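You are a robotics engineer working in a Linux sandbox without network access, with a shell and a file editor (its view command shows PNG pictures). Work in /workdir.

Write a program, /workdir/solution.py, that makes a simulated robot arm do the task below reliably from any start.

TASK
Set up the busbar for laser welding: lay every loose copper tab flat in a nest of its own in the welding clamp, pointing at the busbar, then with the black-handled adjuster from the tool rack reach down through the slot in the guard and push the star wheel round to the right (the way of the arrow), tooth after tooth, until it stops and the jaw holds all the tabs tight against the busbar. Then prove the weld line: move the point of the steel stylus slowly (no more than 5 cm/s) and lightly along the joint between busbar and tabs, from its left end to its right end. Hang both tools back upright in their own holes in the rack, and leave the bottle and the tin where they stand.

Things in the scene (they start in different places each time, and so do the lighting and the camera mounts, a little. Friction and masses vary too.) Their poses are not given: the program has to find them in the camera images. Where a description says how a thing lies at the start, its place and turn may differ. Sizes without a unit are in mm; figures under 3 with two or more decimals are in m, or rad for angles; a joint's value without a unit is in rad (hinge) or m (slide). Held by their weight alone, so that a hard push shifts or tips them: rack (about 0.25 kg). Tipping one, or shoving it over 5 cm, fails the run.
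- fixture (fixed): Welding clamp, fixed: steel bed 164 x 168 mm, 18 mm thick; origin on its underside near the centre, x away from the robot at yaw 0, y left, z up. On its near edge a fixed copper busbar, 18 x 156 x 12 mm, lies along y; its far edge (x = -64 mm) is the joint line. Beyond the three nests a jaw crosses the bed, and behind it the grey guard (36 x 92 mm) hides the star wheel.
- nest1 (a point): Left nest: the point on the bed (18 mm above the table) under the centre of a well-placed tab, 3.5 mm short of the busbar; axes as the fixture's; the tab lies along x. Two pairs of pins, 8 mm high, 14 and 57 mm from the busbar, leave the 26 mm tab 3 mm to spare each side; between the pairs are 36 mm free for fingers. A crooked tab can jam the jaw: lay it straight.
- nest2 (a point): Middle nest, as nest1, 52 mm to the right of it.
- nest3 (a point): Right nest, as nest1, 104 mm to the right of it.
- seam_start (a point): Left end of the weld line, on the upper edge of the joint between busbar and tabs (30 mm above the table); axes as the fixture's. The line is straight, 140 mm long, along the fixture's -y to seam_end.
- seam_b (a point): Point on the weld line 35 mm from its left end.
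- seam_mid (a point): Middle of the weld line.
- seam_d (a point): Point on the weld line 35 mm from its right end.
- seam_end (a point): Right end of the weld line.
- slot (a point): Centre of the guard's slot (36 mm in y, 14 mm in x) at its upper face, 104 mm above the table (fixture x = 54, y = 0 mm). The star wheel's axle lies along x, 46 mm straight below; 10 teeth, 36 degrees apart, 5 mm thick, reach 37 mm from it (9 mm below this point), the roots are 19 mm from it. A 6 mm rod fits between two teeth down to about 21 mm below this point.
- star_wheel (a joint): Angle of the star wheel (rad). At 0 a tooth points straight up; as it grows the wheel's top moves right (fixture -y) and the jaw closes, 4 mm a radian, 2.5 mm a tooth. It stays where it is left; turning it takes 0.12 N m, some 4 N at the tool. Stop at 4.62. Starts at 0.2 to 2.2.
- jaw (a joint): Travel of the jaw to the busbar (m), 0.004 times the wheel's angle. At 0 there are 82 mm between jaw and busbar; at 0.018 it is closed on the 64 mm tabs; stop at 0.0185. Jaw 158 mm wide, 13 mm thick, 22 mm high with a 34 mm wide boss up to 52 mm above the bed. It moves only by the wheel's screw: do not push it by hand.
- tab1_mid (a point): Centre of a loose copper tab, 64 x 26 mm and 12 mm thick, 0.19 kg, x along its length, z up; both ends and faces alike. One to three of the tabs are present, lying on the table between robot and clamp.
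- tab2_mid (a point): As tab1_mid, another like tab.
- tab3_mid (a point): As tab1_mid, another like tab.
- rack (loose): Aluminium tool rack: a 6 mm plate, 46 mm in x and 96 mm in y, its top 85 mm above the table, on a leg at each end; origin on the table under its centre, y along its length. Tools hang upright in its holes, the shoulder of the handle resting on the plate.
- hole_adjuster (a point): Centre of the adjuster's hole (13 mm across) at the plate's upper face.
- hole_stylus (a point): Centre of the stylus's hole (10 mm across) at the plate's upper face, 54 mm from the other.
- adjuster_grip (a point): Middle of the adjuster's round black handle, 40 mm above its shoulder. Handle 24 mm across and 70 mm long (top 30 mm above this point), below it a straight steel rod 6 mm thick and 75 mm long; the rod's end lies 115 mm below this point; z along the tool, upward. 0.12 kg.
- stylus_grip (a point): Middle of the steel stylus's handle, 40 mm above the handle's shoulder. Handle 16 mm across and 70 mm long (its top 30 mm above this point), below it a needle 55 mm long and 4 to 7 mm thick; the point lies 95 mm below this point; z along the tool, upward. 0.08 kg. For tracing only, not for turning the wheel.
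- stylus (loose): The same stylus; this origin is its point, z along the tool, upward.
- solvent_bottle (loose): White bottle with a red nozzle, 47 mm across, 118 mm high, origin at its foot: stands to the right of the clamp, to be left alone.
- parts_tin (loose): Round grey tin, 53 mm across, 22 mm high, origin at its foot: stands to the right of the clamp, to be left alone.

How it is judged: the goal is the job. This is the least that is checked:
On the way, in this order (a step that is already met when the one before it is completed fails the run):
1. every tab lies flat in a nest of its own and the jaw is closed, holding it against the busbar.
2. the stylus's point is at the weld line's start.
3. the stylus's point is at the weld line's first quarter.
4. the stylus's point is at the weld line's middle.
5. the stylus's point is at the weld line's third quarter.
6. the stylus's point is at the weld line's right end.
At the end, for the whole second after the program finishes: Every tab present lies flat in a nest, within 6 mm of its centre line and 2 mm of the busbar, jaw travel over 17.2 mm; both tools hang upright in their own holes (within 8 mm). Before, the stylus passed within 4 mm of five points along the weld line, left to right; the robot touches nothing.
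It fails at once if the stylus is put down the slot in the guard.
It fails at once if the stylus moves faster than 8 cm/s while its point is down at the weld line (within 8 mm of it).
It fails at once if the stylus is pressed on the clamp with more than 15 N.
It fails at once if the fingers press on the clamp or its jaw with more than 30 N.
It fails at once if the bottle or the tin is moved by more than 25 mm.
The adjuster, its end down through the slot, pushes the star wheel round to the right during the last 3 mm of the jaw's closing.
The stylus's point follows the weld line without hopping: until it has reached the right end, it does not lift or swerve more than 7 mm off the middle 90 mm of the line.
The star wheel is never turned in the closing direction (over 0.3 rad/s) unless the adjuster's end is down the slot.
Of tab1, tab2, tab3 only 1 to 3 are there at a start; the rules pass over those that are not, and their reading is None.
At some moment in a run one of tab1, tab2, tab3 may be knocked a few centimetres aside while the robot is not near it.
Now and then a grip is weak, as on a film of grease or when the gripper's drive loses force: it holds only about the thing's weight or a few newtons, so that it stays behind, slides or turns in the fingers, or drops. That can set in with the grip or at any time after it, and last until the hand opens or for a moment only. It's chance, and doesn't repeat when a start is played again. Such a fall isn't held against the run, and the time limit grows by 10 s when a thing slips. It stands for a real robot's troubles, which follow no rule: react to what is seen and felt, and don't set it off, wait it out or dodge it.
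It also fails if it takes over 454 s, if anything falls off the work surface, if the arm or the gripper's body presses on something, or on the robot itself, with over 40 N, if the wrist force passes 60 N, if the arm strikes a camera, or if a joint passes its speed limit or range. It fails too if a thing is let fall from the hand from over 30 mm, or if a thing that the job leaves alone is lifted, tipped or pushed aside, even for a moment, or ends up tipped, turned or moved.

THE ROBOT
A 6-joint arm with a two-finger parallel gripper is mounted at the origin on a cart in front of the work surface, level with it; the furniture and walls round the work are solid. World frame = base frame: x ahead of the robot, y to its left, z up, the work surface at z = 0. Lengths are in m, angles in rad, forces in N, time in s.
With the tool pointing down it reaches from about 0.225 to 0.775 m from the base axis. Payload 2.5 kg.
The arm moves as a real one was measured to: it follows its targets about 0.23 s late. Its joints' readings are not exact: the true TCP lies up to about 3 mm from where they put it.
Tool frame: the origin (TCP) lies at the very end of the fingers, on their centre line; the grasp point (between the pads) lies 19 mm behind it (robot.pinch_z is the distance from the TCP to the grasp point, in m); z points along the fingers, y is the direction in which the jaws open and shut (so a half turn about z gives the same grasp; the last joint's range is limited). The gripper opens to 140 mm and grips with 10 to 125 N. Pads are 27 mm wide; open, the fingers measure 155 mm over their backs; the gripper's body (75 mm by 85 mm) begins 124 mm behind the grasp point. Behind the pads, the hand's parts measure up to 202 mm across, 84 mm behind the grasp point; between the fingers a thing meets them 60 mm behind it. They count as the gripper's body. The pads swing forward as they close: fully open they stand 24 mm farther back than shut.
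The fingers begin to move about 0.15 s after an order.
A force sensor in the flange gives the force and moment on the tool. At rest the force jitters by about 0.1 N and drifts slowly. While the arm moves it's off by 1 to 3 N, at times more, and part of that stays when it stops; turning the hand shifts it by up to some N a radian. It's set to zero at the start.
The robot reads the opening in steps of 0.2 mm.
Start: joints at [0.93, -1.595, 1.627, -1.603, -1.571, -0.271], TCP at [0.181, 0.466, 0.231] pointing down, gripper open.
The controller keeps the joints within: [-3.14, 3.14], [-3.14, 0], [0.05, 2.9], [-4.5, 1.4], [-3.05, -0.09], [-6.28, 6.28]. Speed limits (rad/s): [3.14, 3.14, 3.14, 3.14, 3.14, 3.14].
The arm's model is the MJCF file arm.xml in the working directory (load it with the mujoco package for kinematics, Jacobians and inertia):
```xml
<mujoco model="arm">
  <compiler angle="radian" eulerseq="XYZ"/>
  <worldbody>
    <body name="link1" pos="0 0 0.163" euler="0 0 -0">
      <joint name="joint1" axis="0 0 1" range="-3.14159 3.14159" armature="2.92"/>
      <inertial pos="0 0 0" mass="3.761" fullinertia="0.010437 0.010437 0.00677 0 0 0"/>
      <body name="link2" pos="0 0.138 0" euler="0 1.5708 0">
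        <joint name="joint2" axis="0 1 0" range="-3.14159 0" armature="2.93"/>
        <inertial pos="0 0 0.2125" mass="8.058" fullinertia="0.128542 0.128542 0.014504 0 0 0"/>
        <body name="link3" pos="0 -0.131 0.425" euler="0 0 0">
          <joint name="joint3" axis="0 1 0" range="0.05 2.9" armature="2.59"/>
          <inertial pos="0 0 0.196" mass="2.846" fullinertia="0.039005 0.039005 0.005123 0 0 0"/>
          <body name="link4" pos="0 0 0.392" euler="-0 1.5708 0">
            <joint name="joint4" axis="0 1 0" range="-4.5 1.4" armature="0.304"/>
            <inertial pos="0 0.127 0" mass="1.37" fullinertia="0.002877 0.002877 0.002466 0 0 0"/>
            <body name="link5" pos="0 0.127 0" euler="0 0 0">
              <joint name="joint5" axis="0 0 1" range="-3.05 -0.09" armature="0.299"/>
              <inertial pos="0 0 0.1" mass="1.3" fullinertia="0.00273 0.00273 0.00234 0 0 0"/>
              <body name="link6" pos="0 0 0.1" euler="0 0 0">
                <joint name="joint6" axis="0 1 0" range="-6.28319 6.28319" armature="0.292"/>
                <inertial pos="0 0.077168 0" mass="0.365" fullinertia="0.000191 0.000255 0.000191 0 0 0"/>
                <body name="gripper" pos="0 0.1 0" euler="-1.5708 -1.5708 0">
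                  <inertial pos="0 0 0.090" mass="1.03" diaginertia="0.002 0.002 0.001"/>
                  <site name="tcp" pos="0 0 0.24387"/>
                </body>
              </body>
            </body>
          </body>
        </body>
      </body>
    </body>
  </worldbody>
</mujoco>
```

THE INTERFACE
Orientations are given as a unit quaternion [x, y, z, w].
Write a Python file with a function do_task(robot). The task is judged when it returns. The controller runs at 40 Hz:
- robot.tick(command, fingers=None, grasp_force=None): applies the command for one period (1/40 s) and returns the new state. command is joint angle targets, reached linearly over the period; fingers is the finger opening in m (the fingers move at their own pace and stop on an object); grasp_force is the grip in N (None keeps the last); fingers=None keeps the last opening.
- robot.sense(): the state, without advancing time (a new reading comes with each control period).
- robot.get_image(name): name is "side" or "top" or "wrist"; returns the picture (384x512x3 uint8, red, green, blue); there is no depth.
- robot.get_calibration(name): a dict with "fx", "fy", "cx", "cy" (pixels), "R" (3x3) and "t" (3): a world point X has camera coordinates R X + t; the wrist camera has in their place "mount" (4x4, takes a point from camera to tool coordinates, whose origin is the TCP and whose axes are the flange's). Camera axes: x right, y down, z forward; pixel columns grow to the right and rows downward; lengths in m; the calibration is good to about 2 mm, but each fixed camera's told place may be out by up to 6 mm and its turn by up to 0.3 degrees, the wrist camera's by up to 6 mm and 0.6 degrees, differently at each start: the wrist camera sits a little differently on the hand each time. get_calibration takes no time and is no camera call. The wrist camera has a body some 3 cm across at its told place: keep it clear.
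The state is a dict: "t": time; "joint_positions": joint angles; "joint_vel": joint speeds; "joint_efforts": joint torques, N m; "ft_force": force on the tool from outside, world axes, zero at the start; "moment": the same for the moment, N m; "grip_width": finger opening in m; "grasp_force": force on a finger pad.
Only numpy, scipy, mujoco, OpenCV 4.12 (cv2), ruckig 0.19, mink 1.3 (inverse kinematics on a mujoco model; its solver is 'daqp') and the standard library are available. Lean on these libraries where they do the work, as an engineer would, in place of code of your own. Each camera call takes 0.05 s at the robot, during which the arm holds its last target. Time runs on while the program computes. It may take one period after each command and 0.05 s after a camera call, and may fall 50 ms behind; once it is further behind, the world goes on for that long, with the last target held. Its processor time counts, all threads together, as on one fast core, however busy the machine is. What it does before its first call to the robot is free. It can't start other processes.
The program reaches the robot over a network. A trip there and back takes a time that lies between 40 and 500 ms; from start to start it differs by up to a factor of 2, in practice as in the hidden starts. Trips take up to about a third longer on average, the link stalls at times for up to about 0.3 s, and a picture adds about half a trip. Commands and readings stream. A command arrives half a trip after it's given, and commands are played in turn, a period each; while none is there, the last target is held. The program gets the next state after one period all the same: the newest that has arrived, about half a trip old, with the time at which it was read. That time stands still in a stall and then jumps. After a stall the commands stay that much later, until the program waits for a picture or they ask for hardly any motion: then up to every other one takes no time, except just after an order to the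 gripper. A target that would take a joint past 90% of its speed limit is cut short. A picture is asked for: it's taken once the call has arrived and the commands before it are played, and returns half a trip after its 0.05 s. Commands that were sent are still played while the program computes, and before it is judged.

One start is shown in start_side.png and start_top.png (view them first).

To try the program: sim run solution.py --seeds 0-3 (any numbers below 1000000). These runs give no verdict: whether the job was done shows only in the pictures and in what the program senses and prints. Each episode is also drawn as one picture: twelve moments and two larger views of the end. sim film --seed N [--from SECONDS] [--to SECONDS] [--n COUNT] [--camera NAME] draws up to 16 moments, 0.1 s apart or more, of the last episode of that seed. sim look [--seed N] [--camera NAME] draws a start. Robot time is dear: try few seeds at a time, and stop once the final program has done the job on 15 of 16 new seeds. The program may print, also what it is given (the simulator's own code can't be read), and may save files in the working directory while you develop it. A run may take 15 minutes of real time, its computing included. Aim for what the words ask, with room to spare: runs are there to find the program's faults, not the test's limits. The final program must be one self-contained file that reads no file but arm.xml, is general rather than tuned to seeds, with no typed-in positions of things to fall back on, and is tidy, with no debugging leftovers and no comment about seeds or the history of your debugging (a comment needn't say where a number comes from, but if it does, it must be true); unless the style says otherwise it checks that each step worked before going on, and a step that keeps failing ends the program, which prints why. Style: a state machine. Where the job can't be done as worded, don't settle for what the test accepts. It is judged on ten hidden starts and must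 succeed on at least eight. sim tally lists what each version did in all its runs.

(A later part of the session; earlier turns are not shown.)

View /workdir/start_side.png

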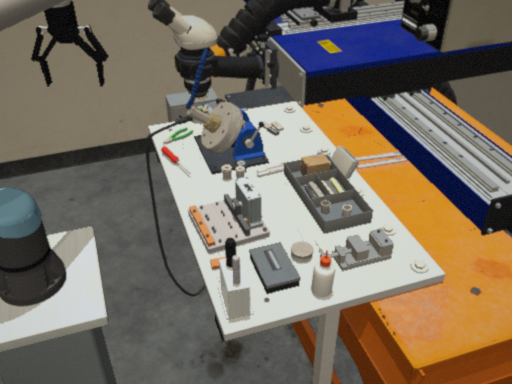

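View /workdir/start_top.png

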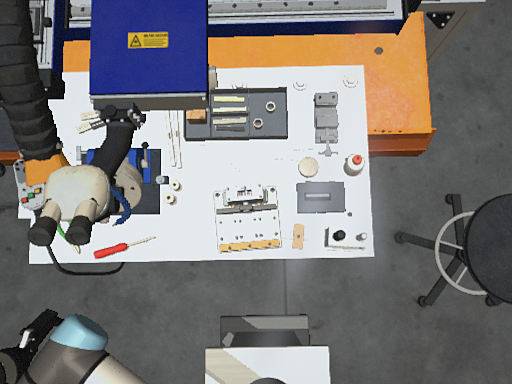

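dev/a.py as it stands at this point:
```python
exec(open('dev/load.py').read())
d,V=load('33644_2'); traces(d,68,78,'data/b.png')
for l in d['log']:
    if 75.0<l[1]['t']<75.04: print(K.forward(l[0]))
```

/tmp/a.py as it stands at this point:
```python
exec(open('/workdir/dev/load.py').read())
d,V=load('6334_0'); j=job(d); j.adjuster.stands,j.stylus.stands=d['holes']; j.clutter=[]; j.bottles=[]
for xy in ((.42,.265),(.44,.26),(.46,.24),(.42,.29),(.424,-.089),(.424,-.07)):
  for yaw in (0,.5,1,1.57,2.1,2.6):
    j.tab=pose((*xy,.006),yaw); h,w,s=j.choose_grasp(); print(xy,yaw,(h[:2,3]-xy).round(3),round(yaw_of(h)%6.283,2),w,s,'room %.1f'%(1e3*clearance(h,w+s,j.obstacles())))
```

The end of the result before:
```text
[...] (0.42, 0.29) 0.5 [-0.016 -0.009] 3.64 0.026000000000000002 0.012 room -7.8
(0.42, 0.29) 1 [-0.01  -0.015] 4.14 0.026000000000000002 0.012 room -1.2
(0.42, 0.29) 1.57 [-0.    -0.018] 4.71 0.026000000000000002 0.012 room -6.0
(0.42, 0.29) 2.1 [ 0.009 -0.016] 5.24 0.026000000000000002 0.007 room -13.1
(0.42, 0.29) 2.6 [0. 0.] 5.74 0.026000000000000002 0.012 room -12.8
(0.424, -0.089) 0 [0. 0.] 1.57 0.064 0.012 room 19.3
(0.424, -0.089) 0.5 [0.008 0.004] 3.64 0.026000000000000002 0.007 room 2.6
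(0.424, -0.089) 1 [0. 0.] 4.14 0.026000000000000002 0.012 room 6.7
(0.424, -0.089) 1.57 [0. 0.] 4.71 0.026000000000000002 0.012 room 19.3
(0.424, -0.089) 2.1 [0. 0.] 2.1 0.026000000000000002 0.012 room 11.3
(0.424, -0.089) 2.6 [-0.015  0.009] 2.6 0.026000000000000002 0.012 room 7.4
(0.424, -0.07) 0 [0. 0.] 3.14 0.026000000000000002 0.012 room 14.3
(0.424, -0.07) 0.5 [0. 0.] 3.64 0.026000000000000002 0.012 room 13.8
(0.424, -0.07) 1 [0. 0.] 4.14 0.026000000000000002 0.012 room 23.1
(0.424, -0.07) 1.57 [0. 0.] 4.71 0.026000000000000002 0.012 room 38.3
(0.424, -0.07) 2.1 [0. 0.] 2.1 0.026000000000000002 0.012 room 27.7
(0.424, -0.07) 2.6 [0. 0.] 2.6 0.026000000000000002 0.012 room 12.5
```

```bash
cd /workdir && for s in $(seq 200 247); do echo $s $(sim look --seed $s --camera top); done > /tmp/looks.txt; cat > /tmp/a.py <<'E'
exec(open('/workdir/dev/load.py').read())
d,V=load('6334_0'); c=d['cal']['top']; W=np.eye(4); W[:3,:3],W[:3,3]=c['R'],c['t']
def marks(v):
    r,g,b=np.moveaxis(v.image,2,0); m=(r>100)&(g<.4*r); m[:200]=0; m[:,150:]=0
    return v.on_plane(pixels_of(m).mean(0),.01)
mk=lambda f:View(cv2.imread(f)[...,::-1],c,np.linalg.inv(W))
ref=marks(mk('/workdir/pics/look_19.png')); out=[]
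for line in open('/tmp/looks.txt'):
    s,_,f=line.split(); v=mk(f); v.camera=shifted(v.camera,ref-marks(v))
    cl=rough_clamp(v); ad=rough_adjuster(v)
    T=[flat_tab(v,m,p,0.0) for m,p in tab_outlines(v,cl)]
    print(s,cl[:2,3].round(2),ad.round(2),[(round(t[0,3],3),round(t[1,3],3),round(wrap(yaw_of(t),1.57,np.pi),1),round(f,1)) for t,f in T])
E
python3 /tmp/a.py | sed 's/np.float64//g; s/(\([-0-9.]*\))/\1/g'
```

```text
200 [0.58 0.04] [ 0.43 -0.19] [(0.433, -0.008, 3.1, 1.0), (0.428, 0.179, 0.8, 1.0), (0.432, 0.077, 0.9, 1.0)]
201 [0.54 0.09] [ 0.43 -0.17] [(0.416, -0.082, 0.8, 1.0)]
202 [0.52 0.09] [ 0.43 -0.18] [(0.446, 0.238, 0.2, 1.0), (0.438, -0.047, 0.1, 1.0)]
203 [0.59 0.1 ] [ 0.44 -0.07] [(0.43, 0.029, 3.1, 1.0)]
204 [0.59 0.06] [ 0.45 -0.18] [(0.457, 0.015, 1.5, 1.0)]
205 [0.6  0.02] [ 0.46 -0.19] [(0.516, 0.173, 3.0, 1.0), (0.461, -0.007, 1.1, 1.0)]
206 [0.58 0.04] [ 0.44 -0.19] [(0.489, 0.17, 0.3, 1.0), (0.441, 0.007, 1.2, 1.0)]
207 [0.5  0.07] [ 0.45 -0.15] [(0.461, 0.212, 0.6, 1.0)]
208 [0.59 0.05] [ 0.43 -0.16] [(0.437, 0.202, 2.8, 1.0), (0.439, -0.032, 0.2, 1.0), (0.429, 0.066, 2.1, 1.0)]
209 [0.57 0.1 ] [ 0.44 -0.13] [(0.443, -0.012, 2.7, 1.0), (0.425, 0.226, 2.7, 1.0)]
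210 [0.6  0.04] [ 0.45 -0.15] [(0.456, 0.002, 0.3, 1.0), (0.459, 0.116, 1.4, 1.0), (0.424, 0.237, 1.8, 1.0)]
211 [0.59 0.1 ] [ 0.43 -0.15] [(0.439, 0.023, 0.6, 1.0), (0.438, -0.061, 0.4, 1.0), (0.422, 0.245, 2.1, 1.0)]
212 [0.49 0.06] [ 0.44 -0.19] [(0.415, 0.235, 1.6, 1.0)]
213 [0.56 0.03] [ 0.45 -0.16] [(0.464, 0.256, 2.0, 1.0)]
214 [0.6  0.05] [ 0.47 -0.19] [(0.487, -0.031, 1.7, 1.0)]
215 [0.56 0.06] [ 0.42 -0.19] [(0.464, 0.228, 3.0, 1.0)]
216 [0.59 0.05] [ 0.43 -0.15] [(0.439, 0.08, 0.7, 1.0), (0.42, 0.208, 0.3, 1.0), (0.421, -0.007, 3.0, 1.0)]
217 [0.55 0.09] [ 0.44 -0.16] [(0.435, -0.056, 1.2, 1.0)]
218 [0.6  0.11] [ 0.45 -0.18] [(0.443, 0.049, 3.0, 1.0), (0.446, -0.094, 0.1, 1.0), (0.429, 0.212, 0.4, 1.0)]
219 [0.59 0.1 ] [ 0.44 -0.16] [(0.445, -0.025, 0.3, 0.5)]
220 [0.6  0.03] [ 0.44 -0.17] [(0.459, -0.011, 0.1, 1.0), (0.43, 0.101, 0.2, 1.0), (0.416, 0.18, 1.3, 1.0)]
221 [0.6  0.03] [ 0.46 -0.14] [(0.449, 0.131, 0.4, 1.0)]
222 [0.58 0.04] [ 0.45 -0.15] [(0.537, 0.181, 2.9, 1.0)]
223 [0.58 0.09] [ 0.45 -0.16] [(0.464, -0.042, 1.8, 1.0), (0.426, 0.178, 0.1, 1.0)]
224 [0.5  0.11] [ 0.44 -0.18] [(0.509, -0.017, 3.1, 1.0), (0.438, -0.072, 2.4, 1.0)]
225 [0.59 0.04] [ 0.44 -0.14] [(0.551, 0.167, -0.0, 1.0), (0.445, 0.091, 0.9, 1.0)]
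226 [0.59 0.05] [ 0.45 -0.19] [(0.448, -0.042, 0.9, 1.0), (0.432, 0.07, 0.3, 1.0), (0.445, 0.175, 1.6, 1.0)]
227 [0.6  0.03] [ 0.45 -0.19] [(0.484, 0.181, 2.1, 1.0), (0.441, 0.081, 3.1, 1.0), (0.454, -0.085, 1.5, 1.0)]
228 [0.59 0.08] [ 0.43 -0.18] [(0.437, 0.191, 1.2, 1.0), (0.432, -0.05, 0.0, 1.0)]
229 [0.58 0.03] [ 0.46 -0.19] [(0.444, -0.086, 2.9, 1.0), (0.427, 0.119, 2.1, 1.0)]
230 [0.59 0.04] [ 0.44 -0.16] [(0.443, -0.018, 0.2, 1.0), (0.436, 0.068, 3.1, 1.0), (0.429, 0.165, 1.4, 1.0)]
231 [0.6  0.06] [ 0.46 -0.18] [(0.471, -0.087, 1.6, 1.0), (0.437, 0.029, 3.0, 1.0), (0.426, 0.15, 2.3, 1.0)]
232 [0.59 0.06] [ 0.43 -0.17] [(0.437, -0.018, 3.0, 1.0)]
233 [0.54 0.06] [ 0.45 -0.2 ] [(0.442, -0.068, 3.0, 1.0)]
234 [0.6 0.1] [ 0.46 -0.17] [(0.448, 0.048, 0.6, 1.0), (0.447, -0.085, 2.9, 1.0), (0.433, 0.181, 1.1, 1.0)]
235 [0.57 0.02] [ 0.44 -0.19] [(0.423, 0.077, 2.4, 1.0), (0.433, -0.04, 1.5, 1.0)]
236 [0.58 0.04] [ 0.44 -0.16] [(0.436, 0.006, 2.4, 1.0)]
237 [0.53 0.05] [ 0.45 -0.15] [(0.428, 0.224, 2.3, 1.0)]
238 [0.54 0.07] [ 0.44 -0.21] [(0.461, 0.23, 2.0, 1.0)]
239 [0.59 0.02] [ 0.44 -0.2 ] [(0.537, 0.17, 0.2, 1.0), (0.421, -0.081, 0.7, 1.0)]
240 [0.53 0.09] [ 0.45 -0.15] [(0.453, -0.046, -0.0, 1.0)]
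241 [0.59 0.02] [ 0.43 -0.18] [(0.479, 0.148, 0.3, 1.0), (0.452, -0.081, 1.2, 1.0), (0.43, 0.258, 0.3, 1.0)]
242 [0.59 0.12] [ 0.45 -0.16] [(0.55, -0.009, 3.0, 1.0), (0.456, -0.049, 0.3, 1.0)]
243 [0.58 0.1 ] [ 0.44 -0.19] [(0.441, 0.048, 0.5, 1.0), (0.43, 0.145, 2.1, 1.0)]
244 [0.57 0.04] [ 0.43 -0.19] [(0.456, 0.218, 0.4, 1.0), (0.441, -0.088, 1.3, 1.0), (0.423, 0.032, 3.1, 1.0)]
245 [0.6  0.04] [ 0.46 -0.18] [(0.45, 0.235, 0.0, 1.0), (0.451, -0.078, 1.8, 1.0)]
246 [0.59 0.03] [ 0.44 -0.19] [(0.478, 0.159, 2.7, 1.0), (0.438, -0.022, 1.3, 1.0)]
247 [0.6  0.03] [ 0.43 -0.19] [(0.462, 0.062, 1.7, 1.0), (0.441, -0.035, 2.8, 1.0)]
```

```bash
cd /workdir && python3 - <<'E'
import cv2,numpy as np
F={l.split()[0]:l.split()[2] for l in open('/tmp/looks.txt')}
o=[]
for s in '203 219 231 227 214 242 224 213 225 239 218 205'.split():
    im=cv2.resize(cv2.imread(F[s])[130:270,110:370],None,fx=2.5,fy=2.5,interpolation=cv2.INTER_CUBIC); cv2.putText(im,s,(5,20),0,.7,(0,0,255),2); o.append(im)
cv2.imwrite('/tmp/s.png',np.vstack([np.hstack(o[i:i+3]) for i in range(0,12,3)]))
E
```

View /tmp/s.png

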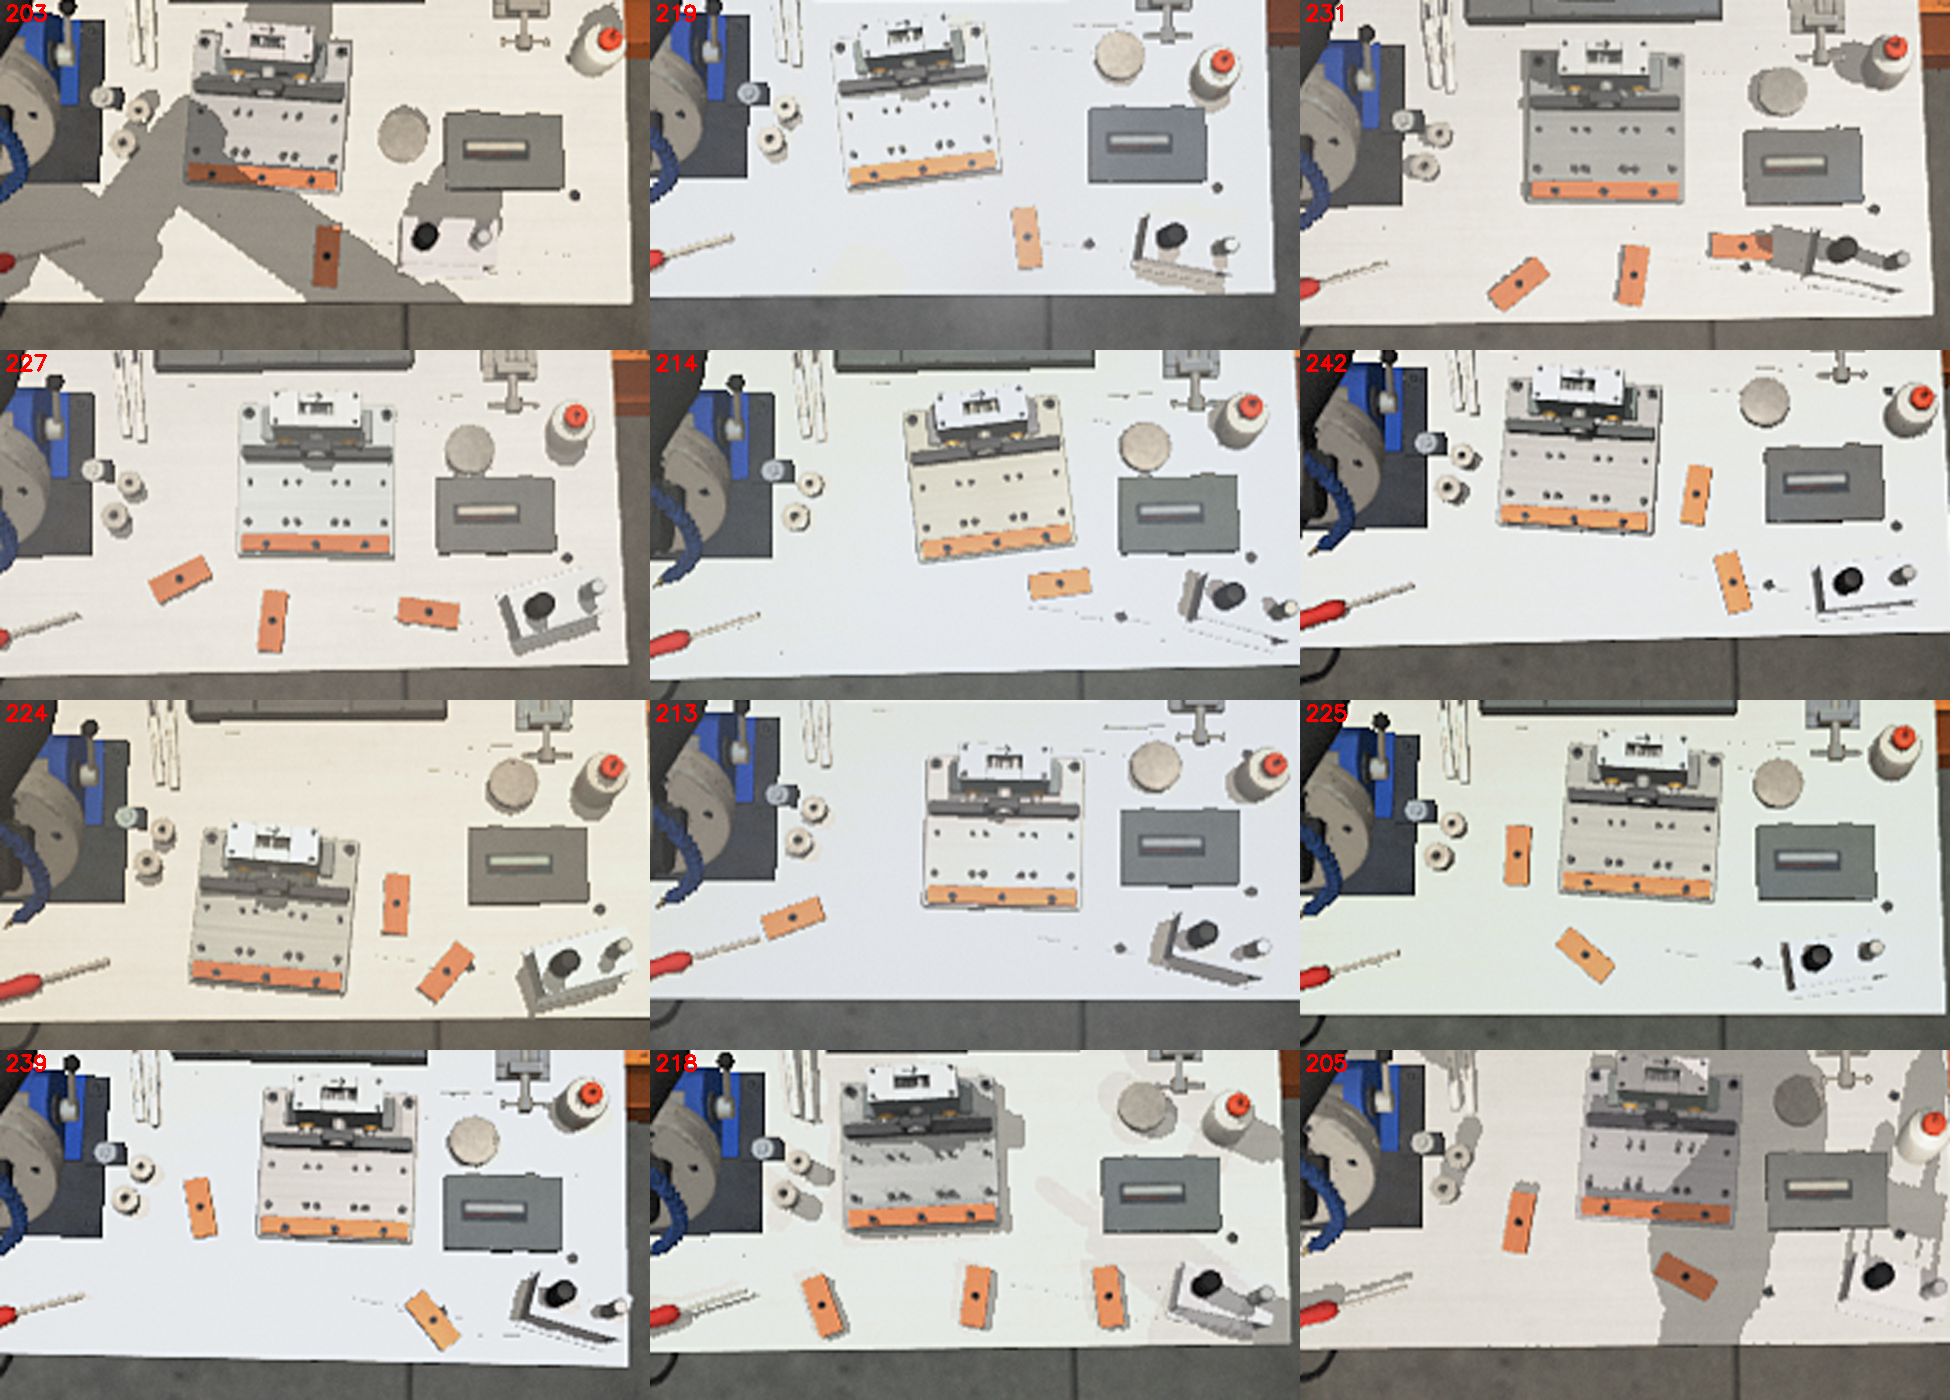

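```bash
cd /workdir && for s in $(seq 248 359); do echo $s $(sim look --seed $s --camera top); done >> /tmp/looks.txt; cat > /tmp/a.py <<'E'
exec(open('/workdir/dev/load.py').read())
d,V=load('6334_0'); c=d['cal']['top']; W=np.eye(4); W[:3,:3],W[:3,3]=c['R'],c['t']
def marks(v):
    r,g,b=np.moveaxis(v.image,2,0); m=(r>100)&(g<.4*r); m[:200]=0; m[:,150:]=0
    return v.on_plane(pixels_of(m).mean(0),.01)
mk=lambda f:View(cv2.imread(f)[...,::-1],c,np.linalg.inv(W))
ref=marks(mk('/workdir/pics/look_19.png')); out=[]; R={}
for line in open('/tmp/looks.txt'):
    s,_,f=line.split(); v=mk(f); v.camera=shifted(v.camera,ref-marks(v))
    cl=rough_clamp(v); ad=rough_adjuster(v)
    if cl is None or ad is None: print(s,'NONE',cl is None,ad is None); continue
    O=tab_outlines(v,cl); T=[flat_tab(v,m,p,0.0) for m,p in O]; R[s]=(cl,ad,[t for t,f in T if f>.4])
    bb=v.silhouette(apply(cl,box(BUSBAR_SIZE*.7,BUSBAR_CENTRE))); cop=v.copper()
    info=[(round(f,2),np.median(v.image[m],0).astype(int).tolist(),round(float(np.median(cop[m])),3)) for (m,p),(t,f) in zip(O,T)]
    if not T or min(i[0] for i in info)<.9 or min(i[2] for i in info)<.05 or np.median(cop[bb])<.05: print(s,info,'bar',np.median(v.image[bb],0),np.median(cop[bb]).round(3))
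pickle.dump(R,open('/tmp/R.pkl','wb')); print(len(R),np.percentile([r[1] for r in R.values()],[0,5,50,95,100],axis=0))
E
python3 /tmp/a.py | sed 's/np.float64//g'
```

```text
214 [((1.0), [228, 177, 130], 0.043)] bar [228.  170.  124.5] 0.051
219 [((0.46), [225, 180, 144], 0.009)] bar [228. 177. 127.] 0.046
261 [((1.0), [228, 181, 135], 0.032)] bar [228. 177. 134.] 0.032
273 [((1.0), [229, 171, 127], 0.052), ((1.0), [227, 179, 143], 0.015), ((1.0), [229, 175, 130], 0.045)] bar [229. 173. 128.] 0.045
302 [((0.78), [227, 193, 123], 0.049), ((0.54), [227, 197, 126], 0.028), ((0.4), [227, 197, 126], 0.026)] bar [226. 189. 122.] 0.05
318 [((0.58), [229, 197, 147], 0.008), ((0.51), [229, 198, 146], 0.008), ((0.6), [229, 197, 145], 0.01)] bar [229. 193. 144.] 0.01
329 NONE False True
358 NONE True True
158 [[ 0.4178 -0.2198]
 [ 0.424  -0.2036]
 [ 0.44   -0.1779]
 [ 0.462  -0.1401]
 [ 0.4699 -0.0683]]
/tmp/a.py:5: RuntimeWarning: Mean of empty slice.
  return v.on_plane(pixels_of(m).mean(0),.01)
numpy/_core/_methods.py:136: RuntimeWarning: invalid value encountered in divide
  ret = um.true_divide(
```

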